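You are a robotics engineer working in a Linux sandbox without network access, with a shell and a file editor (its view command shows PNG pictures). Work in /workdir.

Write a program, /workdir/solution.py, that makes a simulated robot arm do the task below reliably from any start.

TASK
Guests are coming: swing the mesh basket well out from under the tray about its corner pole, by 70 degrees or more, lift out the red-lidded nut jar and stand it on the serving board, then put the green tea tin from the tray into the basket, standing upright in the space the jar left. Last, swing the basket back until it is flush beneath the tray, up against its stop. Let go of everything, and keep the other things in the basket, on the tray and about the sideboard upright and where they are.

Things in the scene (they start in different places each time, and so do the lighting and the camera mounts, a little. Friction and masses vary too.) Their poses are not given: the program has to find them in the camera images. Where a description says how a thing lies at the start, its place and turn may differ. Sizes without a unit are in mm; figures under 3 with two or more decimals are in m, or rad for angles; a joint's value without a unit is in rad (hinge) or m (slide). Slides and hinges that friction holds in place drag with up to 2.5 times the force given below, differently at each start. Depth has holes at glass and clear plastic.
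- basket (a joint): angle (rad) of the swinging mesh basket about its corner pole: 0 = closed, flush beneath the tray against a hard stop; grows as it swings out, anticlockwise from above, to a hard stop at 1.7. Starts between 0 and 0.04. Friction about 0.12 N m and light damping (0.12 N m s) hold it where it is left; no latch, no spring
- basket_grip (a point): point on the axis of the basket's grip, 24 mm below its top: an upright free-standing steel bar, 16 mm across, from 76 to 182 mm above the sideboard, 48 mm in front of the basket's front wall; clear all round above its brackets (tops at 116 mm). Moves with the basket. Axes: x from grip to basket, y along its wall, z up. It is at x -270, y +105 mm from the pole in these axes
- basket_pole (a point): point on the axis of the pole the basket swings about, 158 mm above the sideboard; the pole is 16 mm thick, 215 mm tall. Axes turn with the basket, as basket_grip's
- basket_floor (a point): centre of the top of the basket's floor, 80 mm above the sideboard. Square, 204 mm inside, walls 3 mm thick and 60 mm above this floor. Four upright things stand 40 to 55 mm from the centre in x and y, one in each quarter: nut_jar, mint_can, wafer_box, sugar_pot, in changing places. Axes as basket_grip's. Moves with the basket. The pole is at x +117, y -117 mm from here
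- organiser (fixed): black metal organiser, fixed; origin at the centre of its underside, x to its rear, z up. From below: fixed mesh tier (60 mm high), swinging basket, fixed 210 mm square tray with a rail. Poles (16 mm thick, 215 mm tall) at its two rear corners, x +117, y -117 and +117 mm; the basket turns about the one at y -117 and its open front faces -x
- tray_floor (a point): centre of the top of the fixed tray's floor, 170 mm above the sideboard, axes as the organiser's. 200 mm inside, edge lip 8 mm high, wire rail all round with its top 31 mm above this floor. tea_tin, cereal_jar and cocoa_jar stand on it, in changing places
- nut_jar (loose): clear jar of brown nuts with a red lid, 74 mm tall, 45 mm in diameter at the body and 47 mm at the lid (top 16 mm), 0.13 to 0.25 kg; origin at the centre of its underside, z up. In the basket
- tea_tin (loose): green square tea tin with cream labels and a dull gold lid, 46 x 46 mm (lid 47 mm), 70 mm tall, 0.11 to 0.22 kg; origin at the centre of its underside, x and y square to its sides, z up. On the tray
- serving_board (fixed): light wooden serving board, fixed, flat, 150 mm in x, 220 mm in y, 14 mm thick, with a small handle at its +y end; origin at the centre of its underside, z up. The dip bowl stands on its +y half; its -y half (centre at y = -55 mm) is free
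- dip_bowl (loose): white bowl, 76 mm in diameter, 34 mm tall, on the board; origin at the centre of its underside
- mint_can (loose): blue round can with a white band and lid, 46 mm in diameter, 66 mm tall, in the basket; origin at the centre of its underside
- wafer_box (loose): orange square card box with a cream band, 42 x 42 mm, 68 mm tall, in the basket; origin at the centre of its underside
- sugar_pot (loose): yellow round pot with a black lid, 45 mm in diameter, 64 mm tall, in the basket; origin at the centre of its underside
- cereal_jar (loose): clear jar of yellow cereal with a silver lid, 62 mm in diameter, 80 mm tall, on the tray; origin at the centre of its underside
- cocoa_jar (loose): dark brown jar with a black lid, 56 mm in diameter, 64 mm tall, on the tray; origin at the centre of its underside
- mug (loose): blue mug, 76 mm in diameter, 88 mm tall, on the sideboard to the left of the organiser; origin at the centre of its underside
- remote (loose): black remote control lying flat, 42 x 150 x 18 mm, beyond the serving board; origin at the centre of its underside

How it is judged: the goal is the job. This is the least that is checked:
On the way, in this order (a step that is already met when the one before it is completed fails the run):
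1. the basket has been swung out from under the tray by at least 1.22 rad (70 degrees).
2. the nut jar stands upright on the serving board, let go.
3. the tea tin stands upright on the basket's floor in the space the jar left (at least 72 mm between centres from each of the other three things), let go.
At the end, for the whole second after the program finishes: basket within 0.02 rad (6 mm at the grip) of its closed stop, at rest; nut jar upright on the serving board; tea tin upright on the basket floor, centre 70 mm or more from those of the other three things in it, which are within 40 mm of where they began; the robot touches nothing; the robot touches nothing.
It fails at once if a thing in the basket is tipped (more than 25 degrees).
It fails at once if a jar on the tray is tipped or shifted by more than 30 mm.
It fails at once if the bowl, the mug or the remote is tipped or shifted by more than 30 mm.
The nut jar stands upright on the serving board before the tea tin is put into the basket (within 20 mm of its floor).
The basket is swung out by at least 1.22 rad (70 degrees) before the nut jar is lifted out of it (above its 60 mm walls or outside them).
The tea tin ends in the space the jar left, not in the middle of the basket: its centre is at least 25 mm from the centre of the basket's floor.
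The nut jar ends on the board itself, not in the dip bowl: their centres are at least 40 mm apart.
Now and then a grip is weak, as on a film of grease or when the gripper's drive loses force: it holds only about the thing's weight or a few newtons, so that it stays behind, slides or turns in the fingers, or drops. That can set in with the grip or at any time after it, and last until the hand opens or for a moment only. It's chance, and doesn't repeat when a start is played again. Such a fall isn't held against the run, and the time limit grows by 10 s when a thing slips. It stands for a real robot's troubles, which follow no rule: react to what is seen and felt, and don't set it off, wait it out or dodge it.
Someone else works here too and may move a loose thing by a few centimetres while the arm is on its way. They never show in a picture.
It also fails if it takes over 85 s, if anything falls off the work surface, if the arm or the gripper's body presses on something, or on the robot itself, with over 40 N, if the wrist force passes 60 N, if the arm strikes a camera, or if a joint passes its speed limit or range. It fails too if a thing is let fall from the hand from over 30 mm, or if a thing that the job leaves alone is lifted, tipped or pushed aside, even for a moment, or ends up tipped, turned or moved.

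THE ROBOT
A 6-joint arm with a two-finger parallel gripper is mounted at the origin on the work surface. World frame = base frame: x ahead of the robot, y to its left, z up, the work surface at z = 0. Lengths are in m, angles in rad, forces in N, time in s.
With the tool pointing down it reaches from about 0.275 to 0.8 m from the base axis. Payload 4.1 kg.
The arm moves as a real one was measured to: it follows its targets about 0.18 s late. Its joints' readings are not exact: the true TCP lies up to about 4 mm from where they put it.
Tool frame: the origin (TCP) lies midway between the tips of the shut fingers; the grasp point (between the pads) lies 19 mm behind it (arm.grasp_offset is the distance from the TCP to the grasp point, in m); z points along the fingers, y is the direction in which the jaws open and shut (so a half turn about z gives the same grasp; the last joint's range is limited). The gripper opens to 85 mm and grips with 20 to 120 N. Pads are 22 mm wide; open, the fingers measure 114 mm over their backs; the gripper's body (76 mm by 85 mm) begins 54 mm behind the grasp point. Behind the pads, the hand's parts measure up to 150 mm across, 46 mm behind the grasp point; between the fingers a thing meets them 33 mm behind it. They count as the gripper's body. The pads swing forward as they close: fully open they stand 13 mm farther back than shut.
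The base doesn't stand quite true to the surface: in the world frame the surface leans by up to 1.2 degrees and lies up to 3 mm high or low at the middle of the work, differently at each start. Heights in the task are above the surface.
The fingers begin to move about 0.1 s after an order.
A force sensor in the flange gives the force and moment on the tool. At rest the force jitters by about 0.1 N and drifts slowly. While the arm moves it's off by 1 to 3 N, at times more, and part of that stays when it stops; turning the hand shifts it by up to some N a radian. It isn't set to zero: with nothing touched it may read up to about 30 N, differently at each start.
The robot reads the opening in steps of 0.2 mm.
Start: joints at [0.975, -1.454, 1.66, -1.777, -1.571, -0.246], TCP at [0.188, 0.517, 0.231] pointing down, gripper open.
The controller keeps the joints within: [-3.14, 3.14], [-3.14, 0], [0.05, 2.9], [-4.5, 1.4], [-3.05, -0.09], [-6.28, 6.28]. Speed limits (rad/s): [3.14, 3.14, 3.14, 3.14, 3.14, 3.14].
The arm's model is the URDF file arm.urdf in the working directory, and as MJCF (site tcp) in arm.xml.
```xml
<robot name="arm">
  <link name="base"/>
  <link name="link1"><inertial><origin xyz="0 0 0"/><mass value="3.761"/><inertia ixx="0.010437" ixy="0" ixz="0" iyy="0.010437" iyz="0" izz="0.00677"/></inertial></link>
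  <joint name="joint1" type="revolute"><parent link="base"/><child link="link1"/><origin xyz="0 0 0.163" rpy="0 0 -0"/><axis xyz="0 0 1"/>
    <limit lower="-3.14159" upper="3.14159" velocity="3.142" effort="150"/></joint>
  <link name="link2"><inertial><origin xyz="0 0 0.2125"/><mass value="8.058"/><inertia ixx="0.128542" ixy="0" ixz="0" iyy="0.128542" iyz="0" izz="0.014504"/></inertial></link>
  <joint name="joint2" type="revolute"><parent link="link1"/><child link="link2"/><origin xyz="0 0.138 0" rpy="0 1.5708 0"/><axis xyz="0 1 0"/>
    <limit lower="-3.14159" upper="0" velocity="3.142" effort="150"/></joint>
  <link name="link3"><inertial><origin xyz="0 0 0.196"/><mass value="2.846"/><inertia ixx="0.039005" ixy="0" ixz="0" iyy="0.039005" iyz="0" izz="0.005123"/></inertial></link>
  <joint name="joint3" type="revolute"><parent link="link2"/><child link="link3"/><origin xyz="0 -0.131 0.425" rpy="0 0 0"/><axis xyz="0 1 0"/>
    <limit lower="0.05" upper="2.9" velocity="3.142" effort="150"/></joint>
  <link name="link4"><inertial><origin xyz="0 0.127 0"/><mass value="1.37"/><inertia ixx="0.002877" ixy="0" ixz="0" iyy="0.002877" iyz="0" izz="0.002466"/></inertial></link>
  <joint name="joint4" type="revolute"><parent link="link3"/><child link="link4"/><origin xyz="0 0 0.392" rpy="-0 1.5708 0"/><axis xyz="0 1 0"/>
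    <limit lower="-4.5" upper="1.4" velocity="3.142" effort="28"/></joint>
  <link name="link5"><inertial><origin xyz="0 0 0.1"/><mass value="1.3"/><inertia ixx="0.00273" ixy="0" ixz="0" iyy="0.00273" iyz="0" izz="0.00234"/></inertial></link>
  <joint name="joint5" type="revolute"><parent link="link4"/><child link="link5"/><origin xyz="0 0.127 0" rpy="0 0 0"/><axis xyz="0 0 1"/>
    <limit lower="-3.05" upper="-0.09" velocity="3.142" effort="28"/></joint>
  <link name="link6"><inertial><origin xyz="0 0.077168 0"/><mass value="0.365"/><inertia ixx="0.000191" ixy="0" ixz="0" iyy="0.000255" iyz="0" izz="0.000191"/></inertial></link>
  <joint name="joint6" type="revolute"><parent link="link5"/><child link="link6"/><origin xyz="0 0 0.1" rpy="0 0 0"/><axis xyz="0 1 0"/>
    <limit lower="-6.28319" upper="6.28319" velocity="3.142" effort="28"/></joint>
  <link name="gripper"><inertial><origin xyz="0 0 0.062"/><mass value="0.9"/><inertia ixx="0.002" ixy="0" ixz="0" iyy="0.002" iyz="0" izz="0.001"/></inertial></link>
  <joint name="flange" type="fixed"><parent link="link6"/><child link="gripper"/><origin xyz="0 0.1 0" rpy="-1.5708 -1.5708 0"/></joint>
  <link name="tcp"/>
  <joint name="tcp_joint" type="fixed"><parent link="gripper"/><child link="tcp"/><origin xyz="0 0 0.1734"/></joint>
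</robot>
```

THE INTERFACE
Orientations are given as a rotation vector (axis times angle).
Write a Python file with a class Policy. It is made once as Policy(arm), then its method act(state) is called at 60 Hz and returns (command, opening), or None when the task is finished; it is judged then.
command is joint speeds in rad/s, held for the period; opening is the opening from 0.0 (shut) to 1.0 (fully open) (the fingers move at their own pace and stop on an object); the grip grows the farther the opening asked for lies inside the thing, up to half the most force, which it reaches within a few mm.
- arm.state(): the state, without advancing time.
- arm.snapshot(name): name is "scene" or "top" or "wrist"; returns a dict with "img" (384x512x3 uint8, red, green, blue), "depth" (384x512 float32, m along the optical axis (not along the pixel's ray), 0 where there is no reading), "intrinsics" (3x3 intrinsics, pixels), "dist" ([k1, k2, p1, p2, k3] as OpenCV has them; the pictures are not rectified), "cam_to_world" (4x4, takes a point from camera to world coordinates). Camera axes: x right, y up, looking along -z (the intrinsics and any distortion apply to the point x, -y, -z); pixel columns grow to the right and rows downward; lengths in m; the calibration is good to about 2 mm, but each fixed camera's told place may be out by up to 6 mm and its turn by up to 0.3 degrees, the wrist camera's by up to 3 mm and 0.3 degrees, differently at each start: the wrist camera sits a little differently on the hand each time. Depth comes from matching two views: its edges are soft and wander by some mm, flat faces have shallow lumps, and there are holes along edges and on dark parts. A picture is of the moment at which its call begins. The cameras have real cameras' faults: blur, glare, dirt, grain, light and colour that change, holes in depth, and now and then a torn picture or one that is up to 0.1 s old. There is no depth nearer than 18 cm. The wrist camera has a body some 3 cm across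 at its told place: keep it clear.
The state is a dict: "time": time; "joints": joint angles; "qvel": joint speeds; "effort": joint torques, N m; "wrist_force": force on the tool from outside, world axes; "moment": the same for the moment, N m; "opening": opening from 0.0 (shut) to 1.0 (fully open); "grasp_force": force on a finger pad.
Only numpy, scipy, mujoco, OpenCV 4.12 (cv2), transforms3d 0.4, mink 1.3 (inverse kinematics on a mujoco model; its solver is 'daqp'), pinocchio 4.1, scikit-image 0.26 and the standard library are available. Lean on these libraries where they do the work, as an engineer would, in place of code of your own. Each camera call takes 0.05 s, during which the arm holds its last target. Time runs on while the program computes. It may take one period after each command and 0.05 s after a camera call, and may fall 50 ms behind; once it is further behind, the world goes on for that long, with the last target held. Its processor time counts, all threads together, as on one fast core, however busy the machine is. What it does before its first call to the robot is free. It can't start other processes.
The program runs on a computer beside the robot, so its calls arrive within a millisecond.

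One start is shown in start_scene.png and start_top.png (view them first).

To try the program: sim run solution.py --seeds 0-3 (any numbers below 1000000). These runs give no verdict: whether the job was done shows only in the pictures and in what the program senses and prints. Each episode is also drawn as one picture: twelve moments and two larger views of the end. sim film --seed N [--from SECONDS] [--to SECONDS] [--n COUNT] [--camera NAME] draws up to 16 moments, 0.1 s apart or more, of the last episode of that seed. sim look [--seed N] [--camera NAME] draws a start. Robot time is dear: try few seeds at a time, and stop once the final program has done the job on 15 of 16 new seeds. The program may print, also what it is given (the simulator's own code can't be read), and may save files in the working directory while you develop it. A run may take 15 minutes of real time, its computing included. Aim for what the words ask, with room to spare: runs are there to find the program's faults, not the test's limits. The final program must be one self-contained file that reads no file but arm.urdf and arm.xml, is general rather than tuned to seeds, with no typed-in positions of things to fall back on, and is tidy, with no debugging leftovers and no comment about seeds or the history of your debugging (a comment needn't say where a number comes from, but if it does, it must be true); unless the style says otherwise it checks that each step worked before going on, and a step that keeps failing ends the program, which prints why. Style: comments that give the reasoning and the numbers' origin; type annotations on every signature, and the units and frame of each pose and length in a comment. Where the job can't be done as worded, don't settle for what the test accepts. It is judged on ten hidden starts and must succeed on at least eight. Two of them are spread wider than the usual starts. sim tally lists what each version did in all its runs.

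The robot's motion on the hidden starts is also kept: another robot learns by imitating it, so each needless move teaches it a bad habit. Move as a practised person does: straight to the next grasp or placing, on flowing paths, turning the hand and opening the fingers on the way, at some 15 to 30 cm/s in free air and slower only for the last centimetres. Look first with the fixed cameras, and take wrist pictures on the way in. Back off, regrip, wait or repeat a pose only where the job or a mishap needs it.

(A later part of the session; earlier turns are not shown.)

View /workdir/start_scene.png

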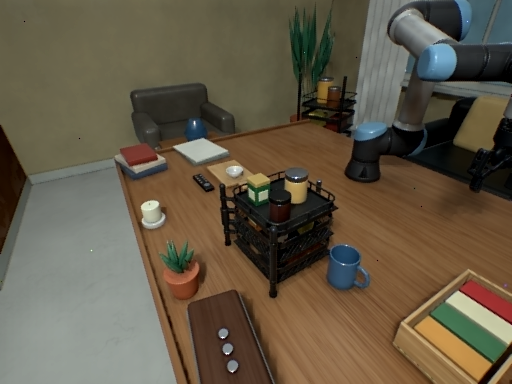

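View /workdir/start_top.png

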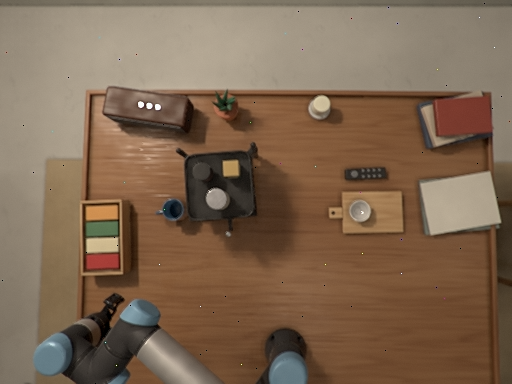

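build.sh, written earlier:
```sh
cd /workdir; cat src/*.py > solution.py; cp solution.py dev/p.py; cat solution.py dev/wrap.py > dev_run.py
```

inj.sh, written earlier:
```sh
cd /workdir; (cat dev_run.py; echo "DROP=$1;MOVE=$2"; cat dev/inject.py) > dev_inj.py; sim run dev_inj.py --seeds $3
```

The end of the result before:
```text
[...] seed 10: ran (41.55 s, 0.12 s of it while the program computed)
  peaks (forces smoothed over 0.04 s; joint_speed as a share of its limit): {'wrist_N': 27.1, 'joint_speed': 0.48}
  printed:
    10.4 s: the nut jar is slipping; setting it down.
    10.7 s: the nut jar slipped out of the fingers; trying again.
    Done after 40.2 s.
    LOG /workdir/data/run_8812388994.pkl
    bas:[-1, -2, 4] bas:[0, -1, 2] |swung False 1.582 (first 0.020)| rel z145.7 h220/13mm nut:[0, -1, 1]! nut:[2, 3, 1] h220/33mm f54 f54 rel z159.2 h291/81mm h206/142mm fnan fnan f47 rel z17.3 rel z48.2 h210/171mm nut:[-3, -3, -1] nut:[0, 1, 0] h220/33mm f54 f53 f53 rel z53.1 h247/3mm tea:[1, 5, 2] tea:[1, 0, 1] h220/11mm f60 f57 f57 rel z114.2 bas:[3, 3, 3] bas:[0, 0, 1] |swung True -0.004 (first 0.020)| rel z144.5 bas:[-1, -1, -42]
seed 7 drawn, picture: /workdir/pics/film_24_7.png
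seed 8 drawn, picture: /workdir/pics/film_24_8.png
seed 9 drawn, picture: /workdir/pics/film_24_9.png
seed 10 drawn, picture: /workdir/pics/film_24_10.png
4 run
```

```bash
cd /workdir; python dev/plot.py data/run_8808667544.pkl 9 30; sim film --seed 8 --from 13 --to 28 --n 16 --camera top; sim film --seed 7 --from 10.0 --to 10.8 --n 8 --camera wrist
```

View /workdir/pics/c.png

```text
picture: /workdir/pics/part_2_8.png
picture: /workdir/pics/part_3_7.png
```

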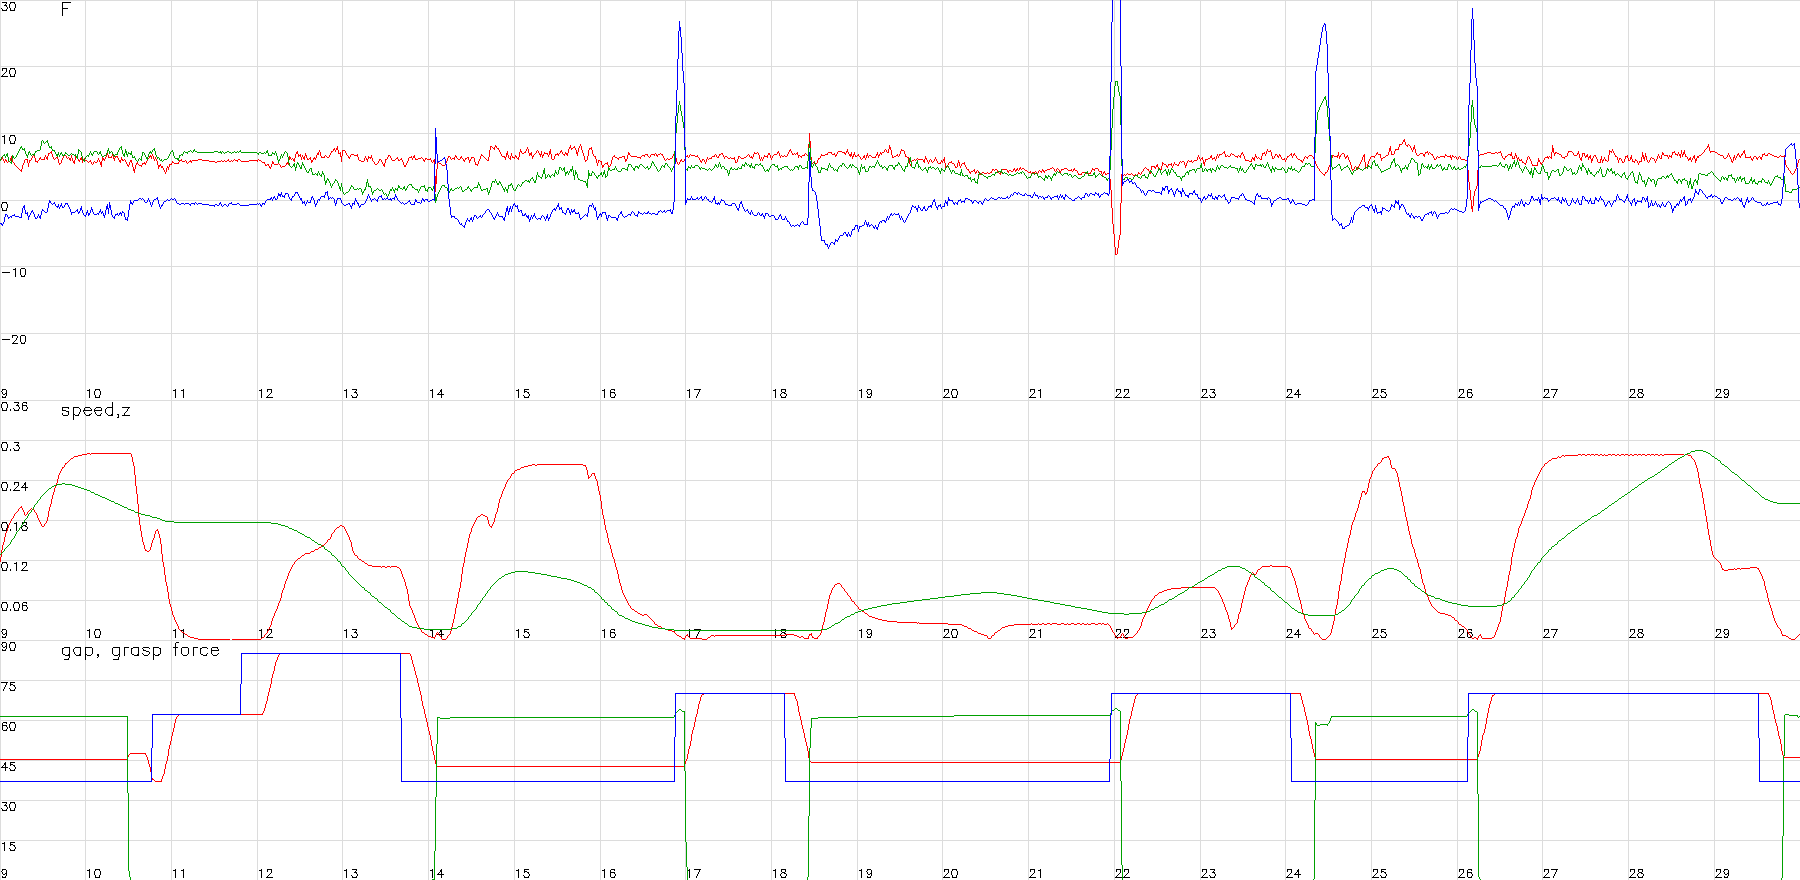

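View /workdir/pics/part_3_7.png

View /workdir/pics/part_2_8.png

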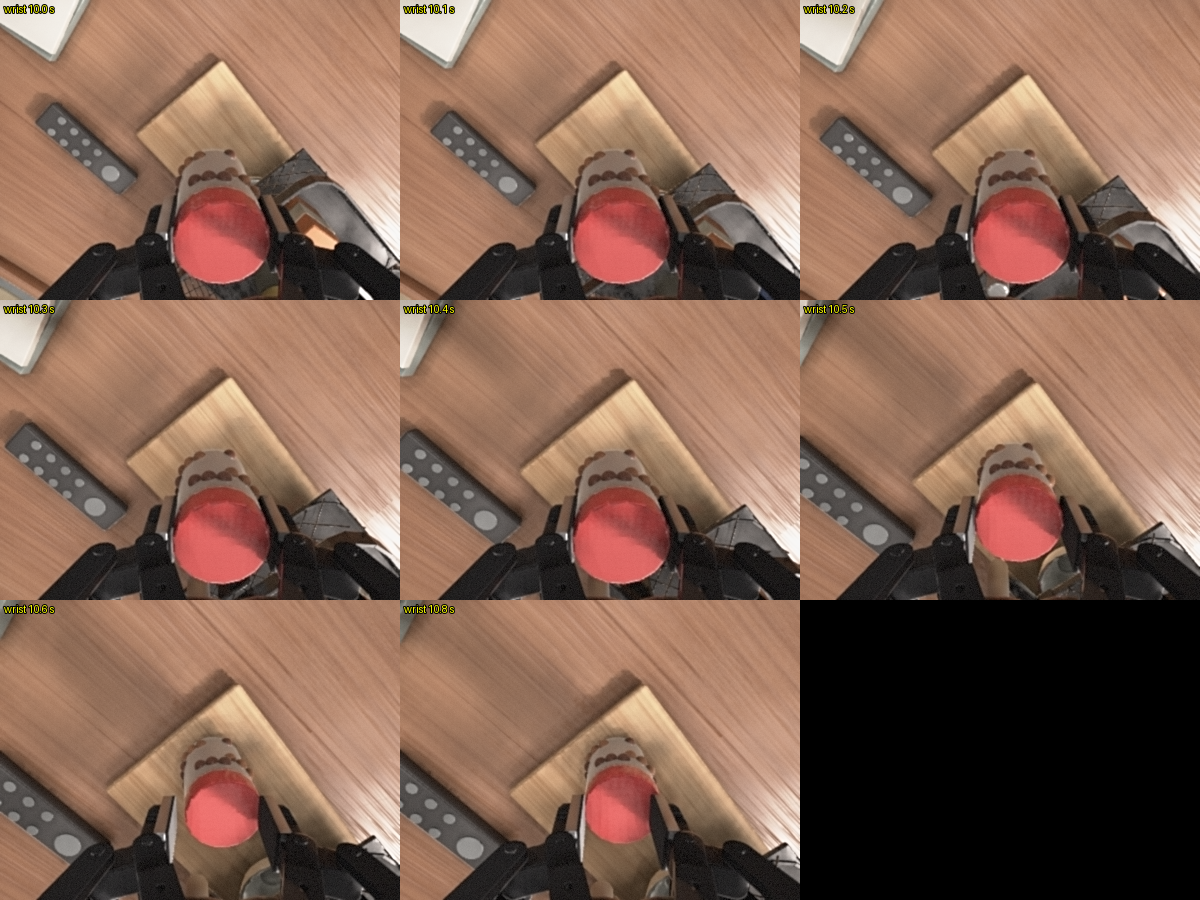

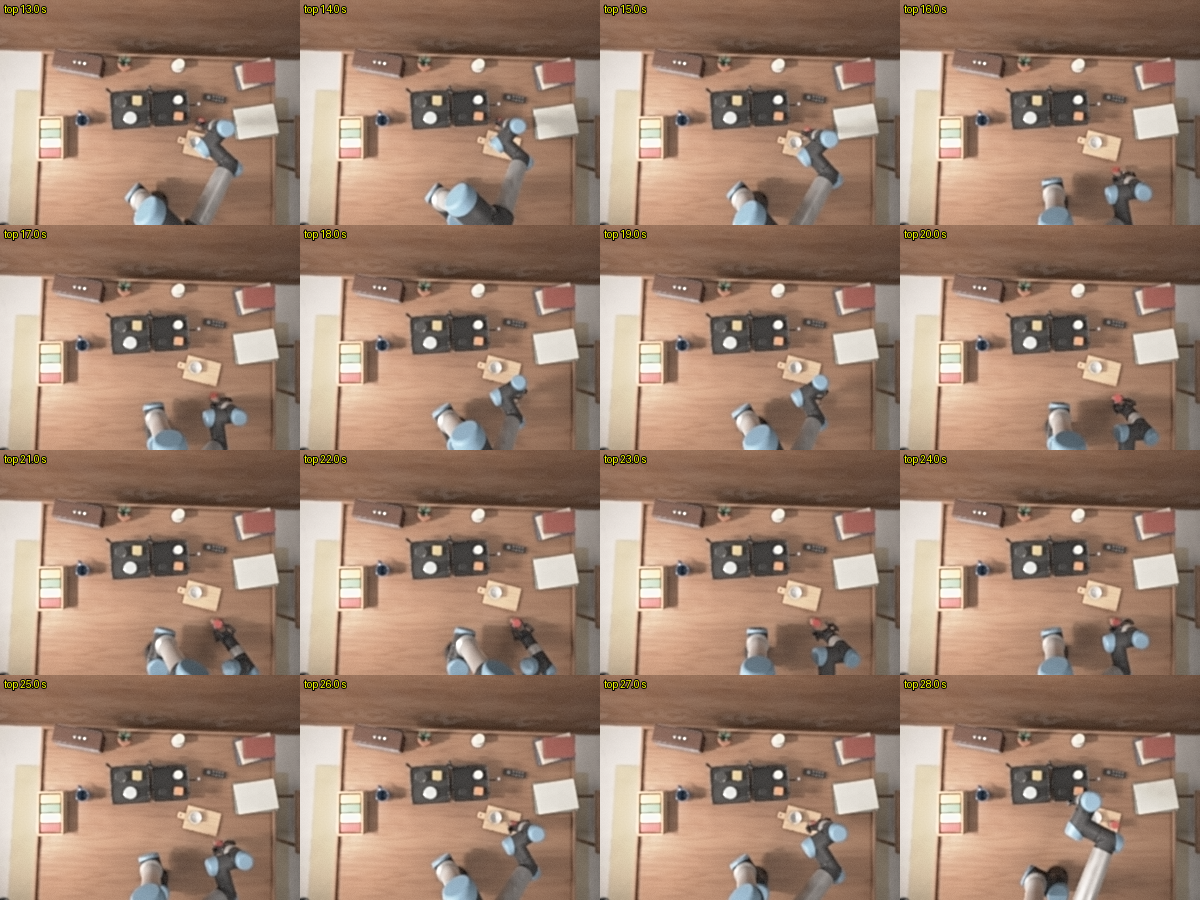

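```bash
cd /workdir; PYTHONPATH=dev python - <<'E'
from sub import *
between('src/d_job.py','    def dropped(','    # ---- after a drop','''    def dropped(self) -> bool:
        return self.robot.width < HELD_WIDTHS[0]

    def touched(self) -> bool:
        """Whether the held thing has met a surface; the sensor is the quieter the slower the arm moves."""
        return self.robot.jolt()[2] > (3.0 if self.robot.speed < FEEL + 0.001 else 6.0)

    def carry(self, kind: Kind, goal: Array, hang: float, upright: bool = True) -> Steps:
        """Carry the thing just grasped to the hand pose `goal` and set it down there by touch.

        Its underside is `hang` (m) below the TCP. If it slips at lift-off it is put back;
        if later, it may hang lower, and the hand feels its way over the whole of that stretch.
        """
        robot, scene, stage = self.robot, self.scene, STAGE_OF[kind]
        origin, start = scene.things.pop(kind, None), robot.pose
        beyond = np.array([0, 0, OVERRUN, 0, 0])
        boxes = hand_boxes(LID_WIDTH, hang, LID_WIDTH if upright else kind.height)
        route = plan(start, goal - beyond, 0.03, OVERRUN + 0.03, boxes, scene.posts())
        robot.go(route.eased(OVERRUN + 0.012, FEEL).eased(OVERRUN + 0.003, CREEP))
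        wary = robot.route.eased(OVERRUN + SLIDE, FEEL)

        def slid(view: View) -> bool:
            return upright and foot_row(view) < FOOT_ROW[kind] - SLIDE_ROWS

        def lost() -> bool:
            if robot.squeeze < FIRM_SQUEEZE:
                robot.route = wary
            return self.dropped()

        put_back = ((yield from robot.run(robot.left - 0.07, lambda: robot.squeeze < WEAK_SQUEEZE))
                    or slid((yield from robot.look("wrist"))))
        if put_back:
            yield from self.feel_down(start - beyond)
        elif not (yield from robot.run(0.10, lost)):
            view = yield from robot.look("wrist")
            if slid(view):
                robot.route = wary
            surface = find_level(view, goal[:3] - [0, 0, hang], 0.007)
            robot.aim[2] = 0.0 if surface is None else surface + hang - goal[2]
            # In a weak grip the touch is too faint to feel: the thing slides up the pads until the route ends.
            yield from robot.run(stop=lambda: lost() or self.touched())
            if not self.dropped() and robot.actual()[2] > goal[2] + 0.02:  # too high to trust one touch
                yield from self.feel_down(goal - beyond)

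        robot.halt()
        if put_back and origin is not None:
            scene.things[kind] = origin
        if self.dropped():  # it may stand right under the fingertips
            robot.go(Route.line(robot.pose, at_height(robot.pose, robot.pose[2] + 0.02), LIFT))
            raise Mishap(stage, f"the {kind.name} slipped out of the fingers")
        if put_back:
            raise Mishap(stage, f"the {kind.name} slipped at lift-off and was put back")
        if robot.pose[2] > goal[2] + SLIDE + 0.008:
            raise Failure(f"something is in the way of setting the {kind.name} down")

    def feel_down(self, end: Array) -> Steps:
        """Stop, then lower the held thing slowly towards the hand pose `end` until it touches or is gone."""
        robot = self.robot
        robot.halt()
        robot.go(Route.line(robot.pose, end, FEEL))
        if not (yield from robot.wait(0.25, self.dropped)):  # the sudden stop shakes the force sensor
            yield from robot.run(stop=lambda: self.dropped() or self.touched())

''')
sub('src/d_job.py',
("robot.coast()\n                yield from self.let_go(max(robot.gap, TIN_RELEASE_GAP))\n","yield from self.let_go(max(robot.gap, TIN_RELEASE_GAP))\n"),
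("SLIDE_ROWS = 10  # rows that `foot_row` must climb to mean a slide; it wanders by 5 in a firm grip\n",
 "FOOT_ROW = {NUT_JAR: 173, TEA_TIN: 177}  # what `foot_row` was measured to be in a firm grip, give or take 5\nSLIDE_ROWS = 10  # rows that it must climb to mean a slide\n"),
("WEAK_SQUEEZE = 18.0  # N; a firm grip reads 60, things were seen to hold at 30 and to slide at 7\n",
 "FIRM_SQUEEZE, WEAK_SQUEEZE = 55.0, 18.0  # N; a full grip reads 60, things were seen to hold at 30 and to slide at 7\nHELD_WIDTHS = (0.040, 0.051)  # m; squeezed, the lids read 45 to 46 mm and the jar's body 42.5\n"),
("LID_WIDTH - 0.010, WEAK_SQUEEZE","HELD_WIDTHS[0] - 0.005, WEAK_SQUEEZE"),
("if abs(robot.width - LID_WIDTH) > 0.005:","if not HELD_WIDTHS[0] < robot.width < HELD_WIDTHS[1]:"),
("self.carry(kind, goal, hang, LID_WIDTH)","self.carry(kind, goal, hang)"),
("self.carry(kind, goal, hang, kind.height)","self.carry(kind, goal, hang, upright=False)"),
('''        robot.go(Route.line(robot.pose, robot.pose - [0, 0, high - upright + 0.012, 0, 0], 2 * CREEP))
''','''        # Where along the thing it was taken is known to about 8 mm, and so is the height of the touch.
        down = Route.line(robot.pose, robot.pose - [0, 0, high - upright + 0.012, 0, 0], DESCENT)
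        robot.go(down.eased(0.023, CREEP))
'''),
("floor + 0.085,","floor + 0.080,"),
)
sub('src/c_move.py',
("# The arm is stiff and late: a touch at CREEP peaks near 15 N before it stops, and in proportion when faster.\nFEEL, CREEP = 0.035, 0.012","# The arm is stiff and late: a touch was seen to peak at 1 to 2 N for each mm/s, and the wrist's limit is 60 N.\nFEEL, CREEP = 0.022, 0.010"),
(", posts: Array, unsure: float = 0.0) -> Route:",", posts: Array) -> Route:"),
('''or more (m).

    If the route ends in a touch, `unsure` (m) is the stretch above `goal` where that may come.
    """''','''or more (m)."""'''),
('''    height = down[:, 2] - goal[2]
    speeds = np.select([height < min(unsure, 0.011), height < unsure, height < drop], [CREEP, FEEL, DESCENT], CRUISE)
    return Route.through(np.vstack([up, over, down]), np.r_[np.full(len(up), LIFT), np.full(len(over), CRUISE), speeds])
''','''    limits = np.r_[np.full(len(up), LIFT), np.full(len(over) + len(down), CRUISE)]
    return Route.through(np.vstack([up, over, down]), limits).eased(drop, DESCENT)
'''),
('''    def at(self, along''','''    def eased(self, stretch: float, speed: float) -> Route:
        """The same path, with its last `stretch` (m) taken at no more than `speed` (m/s)."""
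        ending = self.along > self.along[-1] - stretch - 1e-6
        return Route.through(self.poses, np.where(ending, np.minimum(self.speeds, speed), self.speeds))

    def at(self, along'''),
("np.linspace(start, end, 40), np.full(40, speed)","np.linspace(start, end, 80), np.full(80, speed)"),
)
between('src/bb_things.py','def foot_row(','def fence(','''def foot_row(view: View) -> float:
    """The last row of a wrist picture that sees past the held thing (NaN if none does).

    The thing is too near to have depth and shows as a shadow, whose upper edge is its foot.
    If it slides down in the fingers, that edge climbs about one row for each 1.6 mm.
    """
    window = np.s_[120:260, 255:285]  # the rows and columns between the fingers
    depth = (view.points[window] - view.eye[:3, 3]) @ -view.eye[:3, 2]
    open_rows = np.flatnonzero((depth > 0.215).mean(axis=1) > 0.4)  # m; the foot itself is 0.19 away
    return float(open_rows[-1] + window[0].start) if len(open_rows) else np.nan


''')
sub('dev/wrap.py',("def foot_row(v,b):\n    r=_fr(v,b)","def foot_row(v):\n    r=_fr(v)"))
sub('dev/inject.py',("+0.22","+0.15"))
E
export LC_ALL=C; bash build.sh; bash inj.sh '{"nut jar":1.62,"tea tin":0.2}' '{}' 7;  bash inj.sh '{"tea tin":0.9}' '{"tea tin":np.array([.025,.025,0])}' 11-12;  bash inj.sh '{"tea tin":1.3}' '{"tea tin":np.array([-.035,.0,0])}' 13
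```

```text
seed 7: stopped at 33.72 s: the force at the wrist passed 60 N (33.72 s, 0.1 s of it while the program computed)
  peaks (forces smoothed over 0.04 s; joint_speed as a share of its limit): {'wrist_N': 63.56, 'joint_speed': 0.48}
  printed:
    10.5 s: the nut jar slipped out of the fingers; trying again.
seed 7 drawn, picture: /workdir/pics/film_25_7.png
1 run
seed 11: stopped at 53.83 s: the program stopped with an error, or used up its computing time (53.83 s, 0.1 s of it while the program computed)
  peaks (forces smoothed over 0.04 s; joint_speed as a share of its limit): {'wrist_N': 13.47, 'joint_speed': 0.49}
  printed:
    Traceback (most recent call last):
      File "/workdir/dev_inj.py", line 1354, in _act2
        c=_a2(s,st)
      File "/workdir/dev_inj.py", line 1334, in _act
        c=_a(s,st)
      File "/workdir/dev_inj.py", line 1306, in act
        _pk.dump((s.log,s.spy.shots),open(fn,'wb')); return None
        ~~~~~~~~^^^^^^^^^^^^^^^^^^^^^^^^^^^^^^^^^^^
    OSError: [Errno 27] File too large
    16.9 s: the tea tin slipped out of the fingers; trying again.
    21.2 s: the tea tin is not where it was seen; trying again.
    31.8 s: the tea tin is not where it was seen; trying again.
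    42.8 s: the tea tin is not where it was seen; trying again.
    Stopped: stage TIN failed 5 times, last because the tea tin is not where it was seen.
    LOG /workdir/data/run_9034593408.pkl
seed 12: stopped at 19.68 s: the force at the wrist passed 60 N (19.68 s, 0.09 s of it while the program computed)
  peaks (forces smoothed over 0.04 s; joint_speed as a share of its limit): {'wrist_N': 69.92, 'joint_speed': 0.58}
  printed:
    17.1 s: the tea tin slipped out of the fingers; trying again.
    19.7 s: the fingers met something on the way down to the tea tin; trying again.
seed 11 drawn, picture: /workdir/pics/film_27_11.png
seed 12 drawn, picture: /workdir/pics/film_27_12.png
2 run
seed 13: ran (29.2 s, 0.1 s of it while the program computed)
  peaks (forces smoothed over 0.04 s; joint_speed as a share of its limit): {'wrist_N': 49.13, 'joint_speed': 0.63}
  printed:
    3.9 s: the basket is out by only 0.04 rad; trying again.
    Done after 27.9 s.
    LOG /workdir/data/run_9064167863.pkl
    bas:[-10, 1, 2] bas:[0, -1, 1] |swung True 0.043 (first 0.006)| rel z144.6 rel z144.6 bas:[-6, -2, -15] bas:[5, 0, 8] |swung False 1.570 (first 0.006)| rel z144.9 h300/13mm nut:[1, -6, 1] nut:[0, 0, 1] h295/49mm f171 f171 rel z52.9 h182/3mm tea:[36, -4, 0]! h274/6mm tea:[-2, 1, 1] tea:[0, 0, 0] h305/11mm f177 f187 rel z144.8 bas:[-3, -4, 2] bas:[0, 0, 1] |swung True 0.012 (first 0.006)| rel z144.7 bas:[1, 2, -42]
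seed 13 drawn, picture: /workdir/pics/film_28_13.png
1 run
```

```bash
cd /workdir; python dev/plot.py data/run_9064167863.pkl 1.5 7; python dev/show.py data/run_9064167863.pkl 'range(0,4)'; rm data/run_9034593408.pkl;  python - <<'E'
import pickle,numpy as np
L,S=pickle.load(open('/workdir/data/run_9064167863.pkl','rb'))
for s,c,p,T in L:
    if 3.2<s['time']<3.9: print('%.3f'%s['time'],'%.1f %.1f'%(s['opening']*85,s['grasp_force']),np.round(s['wrist_force']-L[150][0]['wrist_force'],1),np.round(p[:4],4))
E
sim film --seed 12 --from 16.6 --to 19.7 --n 12 --camera wrist; sim film --seed 7 --from 10 --to 33.7 --n 16 --camera top
```

View /workdir/pics/a.png

View /workdir/pics/film_27_11.png

View /workdir/pics/part_4_12.png

View /workdir/pics/film_25_7.png

View /workdir/pics/part_5_7.png

```text
3.217 39.3 0.0 [-0.6 -0.8 -0.4] [0.4704 0.162  0.144  3.078 ]
3.233 36.8 0.0 [-0.3 -0.3 -0.2] [0.4704 0.162  0.144  3.078 ]
3.250 34.4 0.0 [-0.3 -0.5 -0. ] [0.4704 0.162  0.144  3.078 ]
3.267 31.9 0.0 [-0.6 -0.4 -0.1] [0.4704 0.162  0.144  3.078 ]
3.283 29.3 0.0 [-0.5 -0.7 -0.1] [0.4704 0.162  0.144  3.078 ]
3.300 26.8 0.0 [-0.4 -0.5  0.2] [0.4704 0.162  0.144  3.078 ]
3.317 24.4 0.0 [-0.6 -0.5  0. ] [0.4704 0.162  0.144  3.078 ]
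3.333 21.9 0.0 [-0.3 -0.3 -0.2] [0.4704 0.162  0.144  3.078 ]
3.350 19.3 1.2 [ 2.5 -4.9  1.2] [0.4704 0.162  0.144  3.078 ]
3.367 17.1 14.4 [ -8.3 -30.8  11.8] [0.4704 0.1619 0.144  3.0785]
3.383 15.9 12.6 [ -9.9 -26.7  12.4] [0.4702 0.1615 0.144  3.0798]
3.400 15.6 18.4 [ -9.1 -19.   13.4] [0.47   0.161  0.1441 3.0819]
3.417 15.4 20.6 [ -8.7 -19.5  11.6] [0.4696 0.1602 0.1441 3.0847]
3.433 15.4 20.9 [ -8.4 -19.3  12.3] [0.4692 0.1593 0.1442 3.0884]
3.450 15.4 20.9 [ -8.  -18.5  12. ] [0.4687 0.1581 0.1442 3.0928]
3.467 15.4 20.8 [ -7.4 -17.   11.3] [0.4681 0.1567 0.1442 3.0979]
3.483 15.4 20.6 [ -5.7 -14.6   9.9] [0.4674 0.1552 0.1443 3.1039]
3.500 15.4 20.4 [ -3.3 -11.3   7.5] [0.4666 0.1534 0.1443 3.1106]
3.517 15.4 20.2 [ 0.9 -7.   4.9] [0.4658 0.1514 0.1443 3.1181]
3.533 15.4 20.0 [ 6.  -0.7  1.9] [0.4648 0.1491 0.1443 3.1264]
3.550 15.4 20.0 [ 5.7 -1.3  1. ] [0.4639 0.1467 0.1443 3.1355]
3.567 15.4 20.1 [ 5.5 -1.5  0.9] [0.4629 0.144  0.1443 3.1453]
3.583 15.4 20.1 [ 5.5 -0.9  0.7] [0.4618 0.1412 0.1443 3.1557]
3.600 15.4 20.1 [ 5.  -0.9  1. ] [0.4608 0.1384 0.1443 3.1661]
3.617 15.4 20.1 [ 4.1 -0.5  1.2] [0.4598 0.1356 0.1443 3.1764]
3.633 15.4 20.1 [4.1 0.2 1.3] [0.4588 0.1327 0.1443 3.1868]
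3.650 15.4 20.2 [ 3.4 -0.   2.1] [0.4579 0.1299 0.1443 3.1971]
3.667 15.4 20.2 [3.  0.8 2.3] [0.4668 0.1521 0.1446 3.1148]
3.683 15.4 20.3 [1.1 0.5 2.5] [0.4668 0.1521 0.1446 3.1148]
3.700 15.4 20.3 [-0.8  1.   1.8] [0.4668 0.1521 0.1446 3.1148]
3.717 15.4 20.4 [-2.7 -0.6  3.3] [0.4668 0.1521 0.1446 3.1148]
3.733 15.4 20.5 [-4.1 -3.6  5.5] [0.4668 0.1521 0.1446 3.1148]
3.750 15.4 20.5 [-5.  -4.2  5.2] [0.4668 0.1521 0.1446 3.1148]
3.767 15.4 20.4 [-3.9 -2.6  4.4] [0.4668 0.1521 0.1446 3.1148]
3.783 15.4 20.3 [-3.7 -2.2  3.4] [0.4668 0.1521 0.1446 3.1148]
3.800 15.4 20.3 [-3.6 -1.7  2.9] [0.4668 0.1521 0.1446 3.1148]
3.817 15.4 20.2 [-3.8 -0.6  2.6] [0.4668 0.1521 0.1446 3.1148]
3.833 15.4 20.2 [-4.  -0.5  1.8] [0.4668 0.1521 0.1446 3.1148]
3.850 15.4 20.2 [-3.7 -0.2  1.4] [0.4668 0.1521 0.1446 3.1148]
3.867 16.8 0.0 [-1.1  0.1 -1.1] [0.4668 0.1521 0.1446 3.1148]
3.883 19.0 0.0 [-0.8 -0.3 -0.5] [0.4668 0.1521 0.1446 3.1148]
picture: /workdir/pics/part_4_12.png
picture: /workdir/pics/part_5_7.png
```

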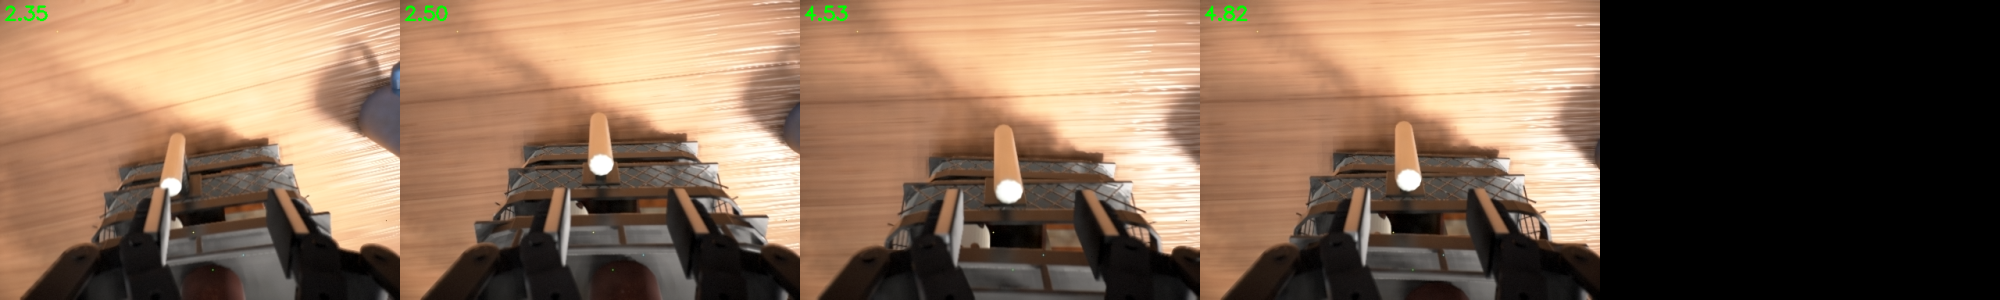

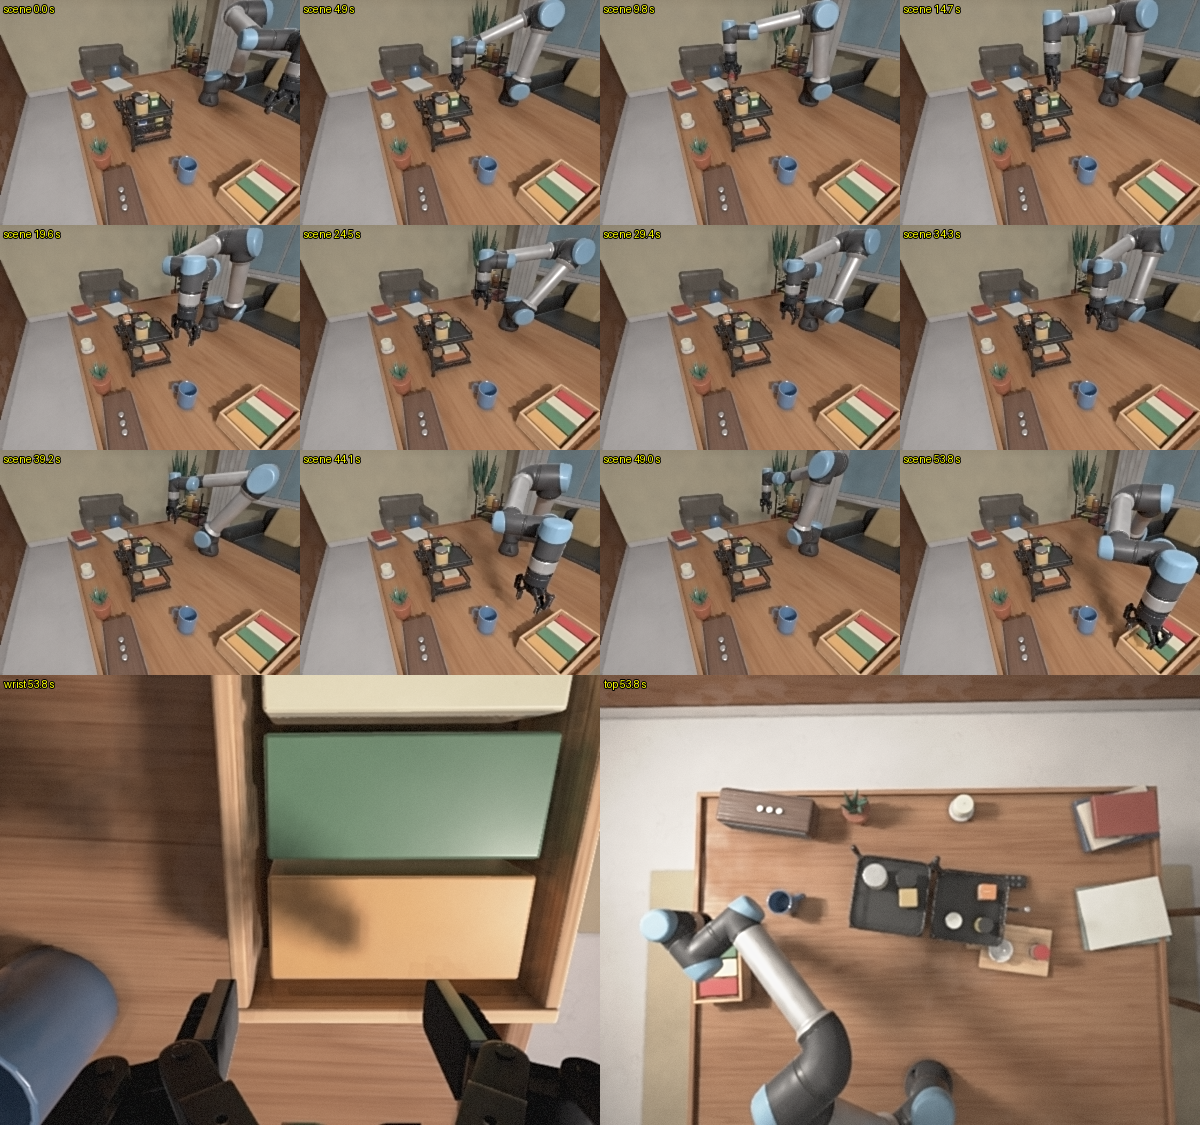

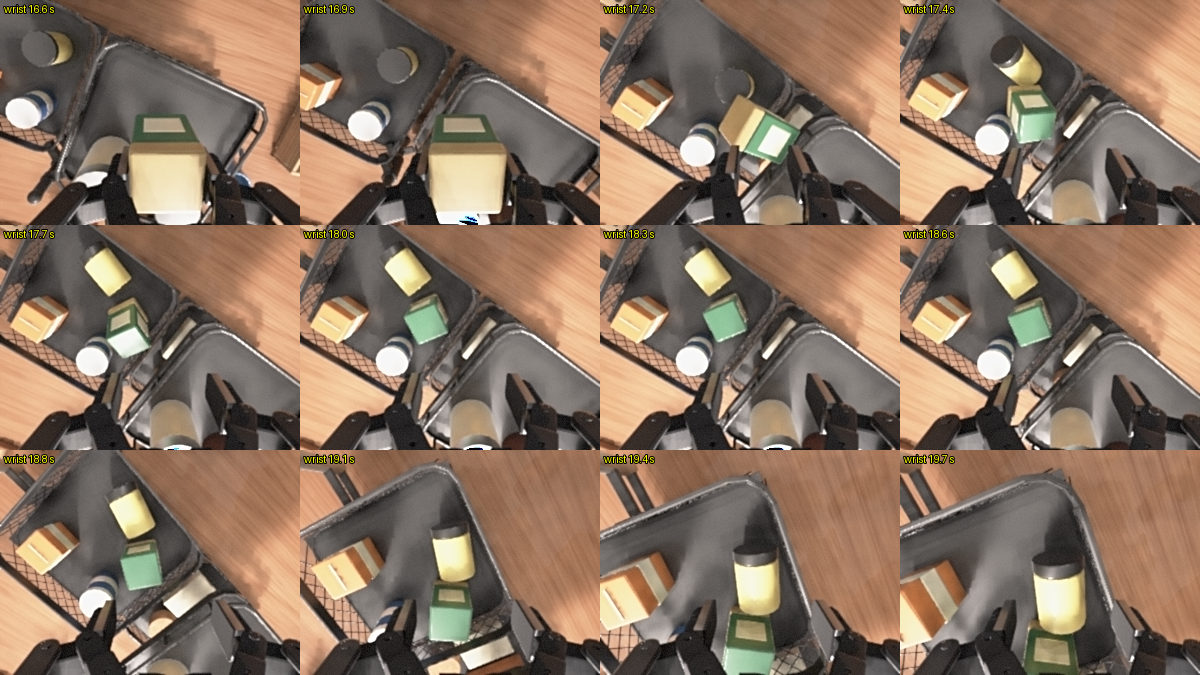

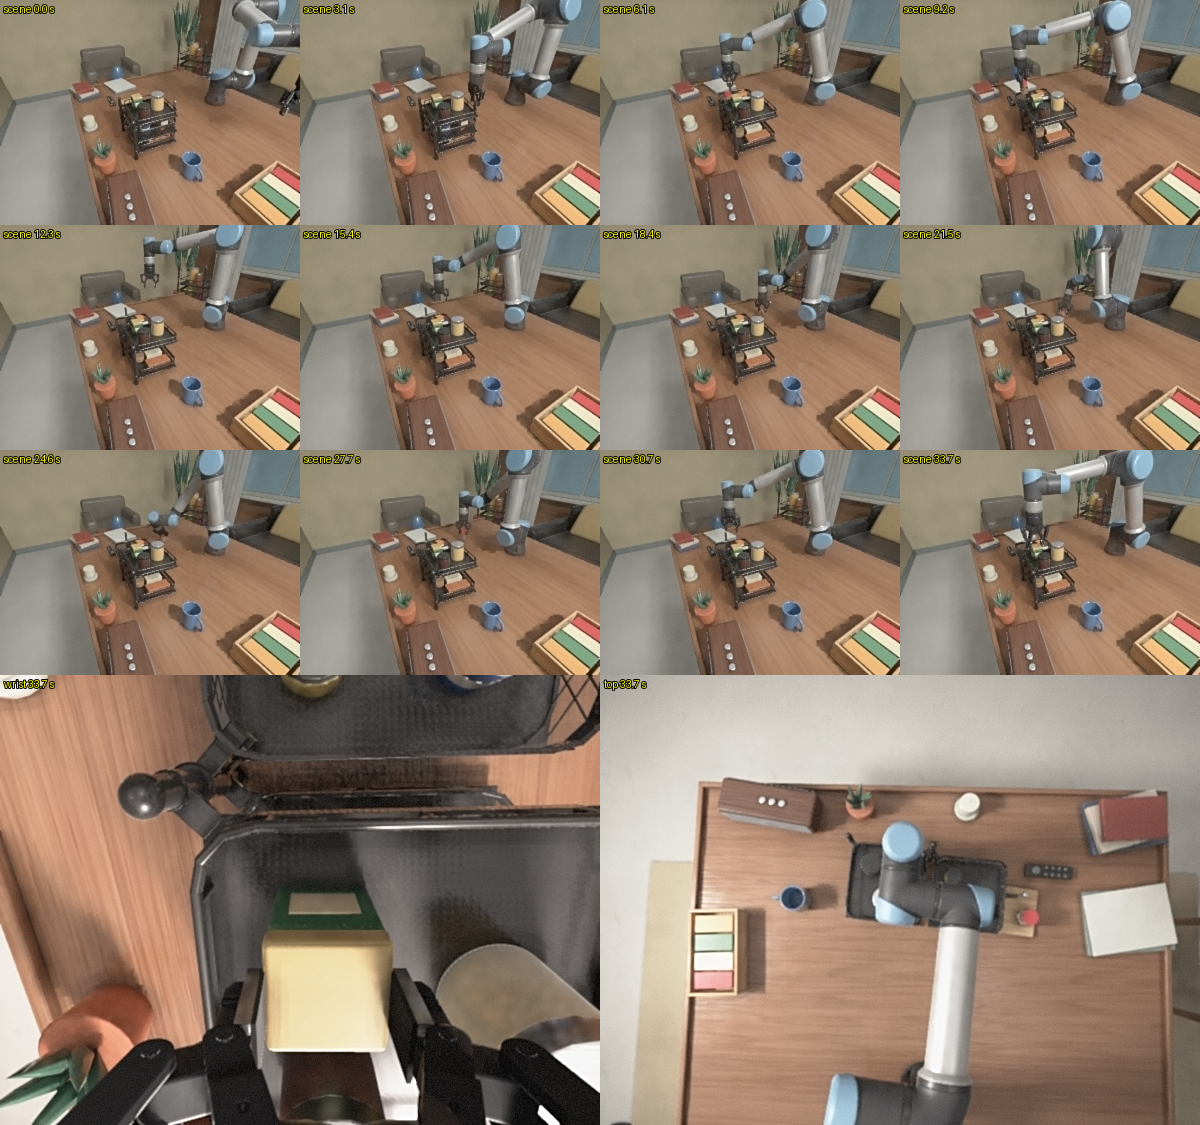

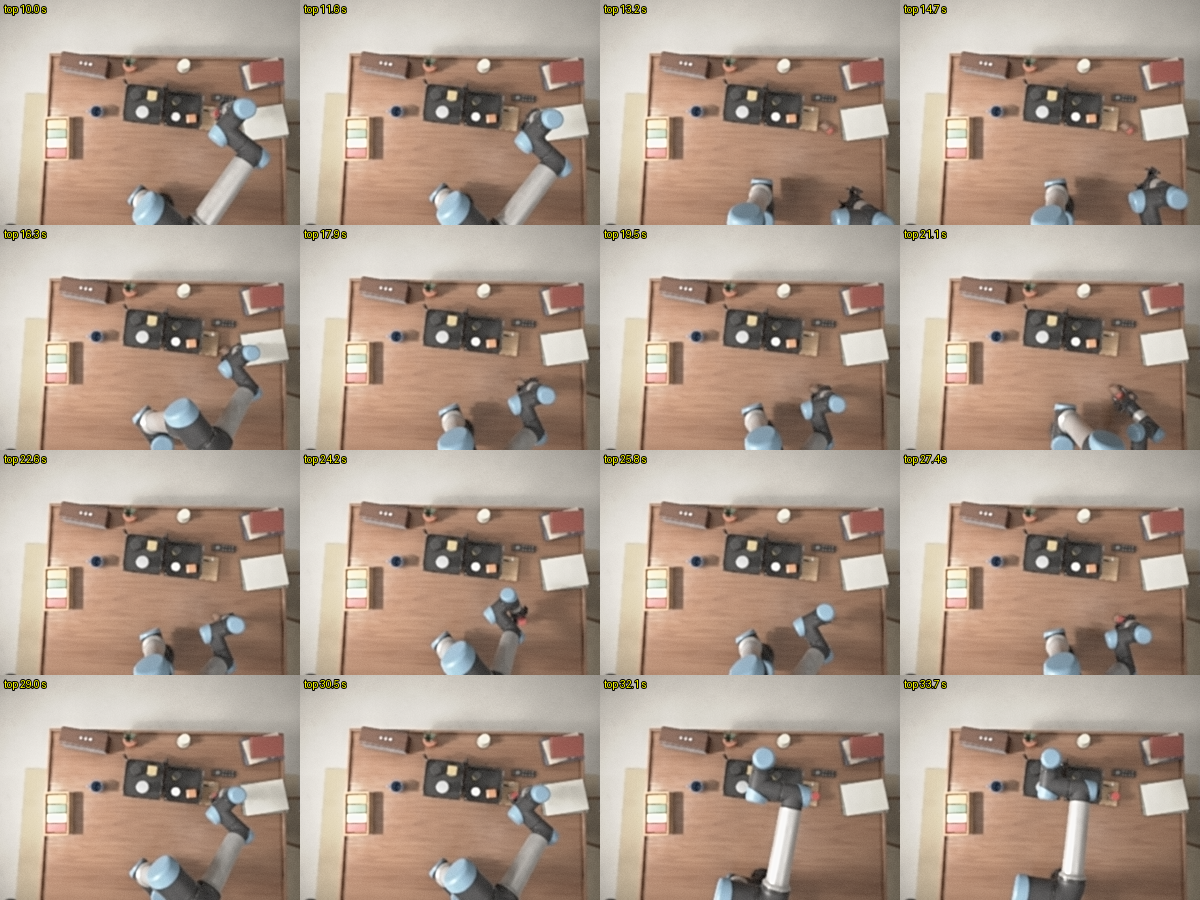

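```bash
cd /workdir; PYTHONPATH=dev python - <<'E'
from sub import *
between('src/bb_things.py','    def is_new(','    def free_patch(','''    def is_new(self, view: View) -> Array:
        """Mask of the top picture's pixels that may show a dropped thing: no known one, and not there at first."""
        mask = (view.height > self.first_view.height + 0.02) | self.over_tray(view.points, 0.1)
        for x, y, radius, _ in self.round_posts():
            mask &= ~view.near(np.array([x, y]), radius)
        return mask

    def find_standing(self, view: View, kind: Kind) -> Optional[Top]:
        """A dropped `kind` that stands upright anywhere in the top picture."""
        mask = self.is_new(view) & (np.abs(view.height - self.ground(view.points) - kind.height) < 0.016)
        for top in find_tops(view, mask):
            if likeness(top, kind, self.ground(top.centre)) > 0.0:
                return self.standing(top, kind)
        return None

    def find_fallen(self, view: View, kind: Kind) -> Optional[Fallen]:
        """A dropped `kind` that lies on its side anywhere in the top picture."""
        ground = self.ground(view.points)
        solid = self.is_new(view) & (np.abs(view.height - ground - 0.040) < 0.016)
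        # The jar's clear body is a hole in the depth.
        holes = np.isnan(view.height) & ~np.isnan(self.first_view.height) & (kind is NUT_JAR)
        for part in regions(solid | holes, 120, trim=7):
            if (part & solid).sum() < 25:
                continue
            floor = float(np.median(ground[part & solid]))
            outline = view.on_level(part, floor + 0.03)
            centre, sides, degrees = cv2.minAreaRect(outline.astype(np.float32))
            if abs(min(sides) - LID_WIDTH) > 0.012 or abs(max(sides) - kind.height) > 0.016:
                continue
            colour = view.colour[part].astype(float)
            redness = (colour[:, 0] - colour[:, 1]) / (colour[:, 0] + colour[:, 1] + 1)
            if not np.mean(redness > 0.25 if kind is NUT_JAR else redness < -0.08) > 0.08:  # a red lid, or green sides
                continue
            axis = np.radians(degrees) + (np.pi / 2 if sides[1] > sides[0] else 0.0)
            along = (outline - centre) @ direction(axis)
            # Either lid is redder than its body.
            lid_ahead = redness[along > along.max() - 0.012].mean() > redness[along < along.min() + 0.012].mean()
            return Fallen(np.r_[centre, floor], axis + np.pi * lid_ahead)
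        return None

''')
sub('src/c_move.py',('''    def nudge(''','''    def brake(self) -> None:
        """Stop about where the hand's speed will carry it, so it doesn't spring back; but go no lower."""
        actual = self.actual()
        self.pose = (self.pose + actual) / 2
        self.pose[2] = max(self.pose[2], actual[2])
        self.coast()

    def nudge('''))
sub('src/d_job.py',
('''        robot.halt()
        if put_back and''','''        robot.brake()
        if put_back and'''),
('''        robot.halt()
        robot.go(Route.line(robot.pose, end, FEEL))''','''        robot.brake()
        robot.go(Route.line(robot.pose, end, FEEL))'''),
('''            return np.r_[position, organiser.yaw + organiser.angle_of(position) + np.pi, 0.0]
''','''            angle = organiser.angle_of(position)
            if angle < 0.1:  # aim 4 mm outwards, so that the closing pads can't jam the basket against its stop
                position[:2] = organiser.pole + turn(0.014) @ (position[:2] - organiser.pole)
            return np.r_[position, organiser.yaw + angle + np.pi, 0.0]
'''),
('''            hover = 0.03 + 0.02 * max(attempt - 1, 0)  # m above the top; from higher up the camera sees more
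''','''            # The way down is straight from `hover` (m) above the top. Starting close by, the hand
            # has to rise before the camera has depth, and higher still if it finds nothing.
            close_by = length((goal - robot.pose)[:2]) < 0.05
            hover = 0.045 + 0.02 * max(attempt - 1, 0) if close_by else 0.03
'''),
("for above in (hover + 0.008, 0.018):","for above in (hover - 0.003 if close_by else hover + 0.008, 0.018):"),
('''            creeping = sense < 0 and organiser.angle_of(robot.actual()) < slow_from + 0.01
            return -sense * robot.jolt() @ np.cross([0, 0, 1], outward) > (6.0 if creeping else 15.0)
''','''            against = -sense * np.cross([0, 0, 1], outward)
            if sense < 0 and robot.along > 0.004 and organiser.angle_of(robot.actual()) < slow_from + 0.01:
                return robot.jolt() @ against > 6.0
            return robot.along > 0.03 and (robot.force(2) - unloaded) @ against > 25.0  # far above drag and drift
'''),
('''        robot.gap = gap
        robot.go(plan(robot.pose, grasp''','''        if clearance(grasp[None], hand_boxes(gap), scene.posts())[0] < 0.002:
            raise Failure(f"the {kind.name} lies where the fingers have no room")
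        robot.gap = gap
        robot.go(plan(robot.pose, grasp'''),
)
sub('dev/wrap.py',("s.spy.shots),open","s.spy.shots[:42]),open"))
E
export LC_ALL=C; bash build.sh; python dev/t4.py data/run_8528383754.pkl data/run_8529645641.pkl data/run_8532312802.pkl data/run_8530797488.pkl | cut -c1-150;  bash inj.sh '{"tea tin":0.2,"nut jar":0.3}' '{}' 13;  bash inj.sh '{"tea tin":0.9}' '{"tea tin":np.array([.025,.025,0])}' 11
```

```text
9 None Fallen(centre=array([ 0.6362474 , -0.42760879,  0.        ]), foot=np.float64(5.963566827902054)) 0.01199763400000009
6 None Fallen(centre=array([ 0.63674814, -0.46867445,  0.        ]), foot=np.float64(5.839896284781499)) 0.01164014499999988
3 None Fallen(centre=array([ 0.63762063, -0.46883777,  0.        ]), foot=np.float64(5.877469093546718)) 0.011363424999999872
[ 0.26107619 -0.3289973   0.        ] [ 0.26107619 -0.3289973   0.        ]
9 None Fallen(centre=array([ 0.50610012, -0.27279657,  0.        ]), foot=np.float64(2.830706013736358)) 0.011407944000000114
6 None Fallen(centre=array([ 0.5056271 , -0.27261141,  0.        ]), foot=np.float64(2.82872289083063)) 0.01132640500000015
3 None Fallen(centre=array([ 0.50591338, -0.27277523,  0.        ]), foot=np.float64(2.785693398149893)) 0.01128359500000009
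[ 0.19051037 -0.37430709  0.        ] [ 0.19051037 -0.37430709  0.        ]
9 None Fallen(centre=array([ 0.64551264, -0.43303895,  0.        ]), foot=np.float64(0.5980064311906768)) 0.011768164999999886
6 None Fallen(centre=array([ 0.70086217, -0.51369083,  0.        ]), foot=np.float64(0.7411834974525985)) 0.012429924999999953
3 None Fallen(centre=array([ 0.70099711, -0.51390052,  0.        ]), foot=np.float64(0.6490505740139529)) 0.011731234000000201
[ 0.29261682 -0.30128956  0.        ] [ 0.29261682 -0.30128956  0.        ]
9 None Fallen(centre=array([ 0.49009588, -0.31400055,  0.        ]), foot=np.float64(1.9723140669692545)) 0.011364303999999992
6 None Fallen(centre=array([ 0.49529961, -0.31178346,  0.        ]), foot=np.float64(2.0083564569245462)) 0.01158056399999996
3 None Fallen(centre=array([ 0.49548188, -0.31078285,  0.        ]), foot=np.float64(2.053266307782448)) 0.011138544000000028
[ 0.19051037 -0.37430709  0.        ] [ 0.19051037 -0.37430709  0.        ]
seed 13: ran (30.95 s, 0.1 s of it while the program computed)
  peaks (forces smoothed over 0.04 s; joint_speed as a share of its limit): {'wrist_N': 24.56, 'joint_speed': 0.53}
  printed:
    9.1 s: the nut jar slipped out of the fingers; trying again.
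    18.1 s: the tea tin slipped at lift-off and was put back; trying again.
    Done after 29.6 s.
    LOG /workdir/data/run_9183556733.pkl
    bas:[-9, 1, 2] bas:[0, -2, 1] |swung False 1.569 (first 0.006)| rel z144.9 h220/14mm nut:[-1, -3, 1] nut:[0, 0, 1] h220/30mm rel z164.9 h225/12mm nut:[-1, 0, 0] nut:[0, 0, 0] h225/32mm f169 f169 rel z53.0 h273/7mm tea:[-1, -3, 0] tea:[0, 0, 0] h305/11mm rel z231.7 h273/7mm tea:[-3, -5, 0] tea:[0, 0, 0] h305/11mm f177 f177 rel z114.2 bas:[-4, -3, 2] bas:[0, 0, 1] |swung True 0.012 (first 0.006)| rel z144.7 bas:[1, 2, -42]
seed 13 drawn, picture: /workdir/pics/film_29_13.png
1 run
seed 11: ran (35.61 s, 0.17 s of it while the program computed)
  peaks (forces smoothed over 0.04 s; joint_speed as a share of its limit): {'wrist_N': 13.52, 'joint_speed': 0.49}
  printed:
    17.1 s: the tea tin slipped out of the fingers; trying again.
    Done after 34.2 s.
    LOG /workdir/data/run_9215836756.pkl
    bas:[6, 3, -1] bas:[0, 0, 0] |swung False 1.575 (first -0.001)| rel z144.4 h215/13mm nut:[0, 3, 2] nut:[0, 0, 1] h215/33mm f174 f175 rel z51.3 h174/9mm tea:[-24, -26, 1] h171/26mm tea:[0, 0, 1] tea:[0, 0, 1] h225/11mm f177 rel z302.0 h200/259mm h190/5mm tea:[4, 3, 1] tea:[0, 0, 1] h225/11mm f177 f177 rel z114.5 bas:[-2, 1, 2] bas:[0, 0, 1] |swung True 0.001 (first -0.001)| rel z144.6 bas:[1, 2, -42]
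seed 11 drawn, picture: /workdir/pics/film_30_11.png
1 run
```

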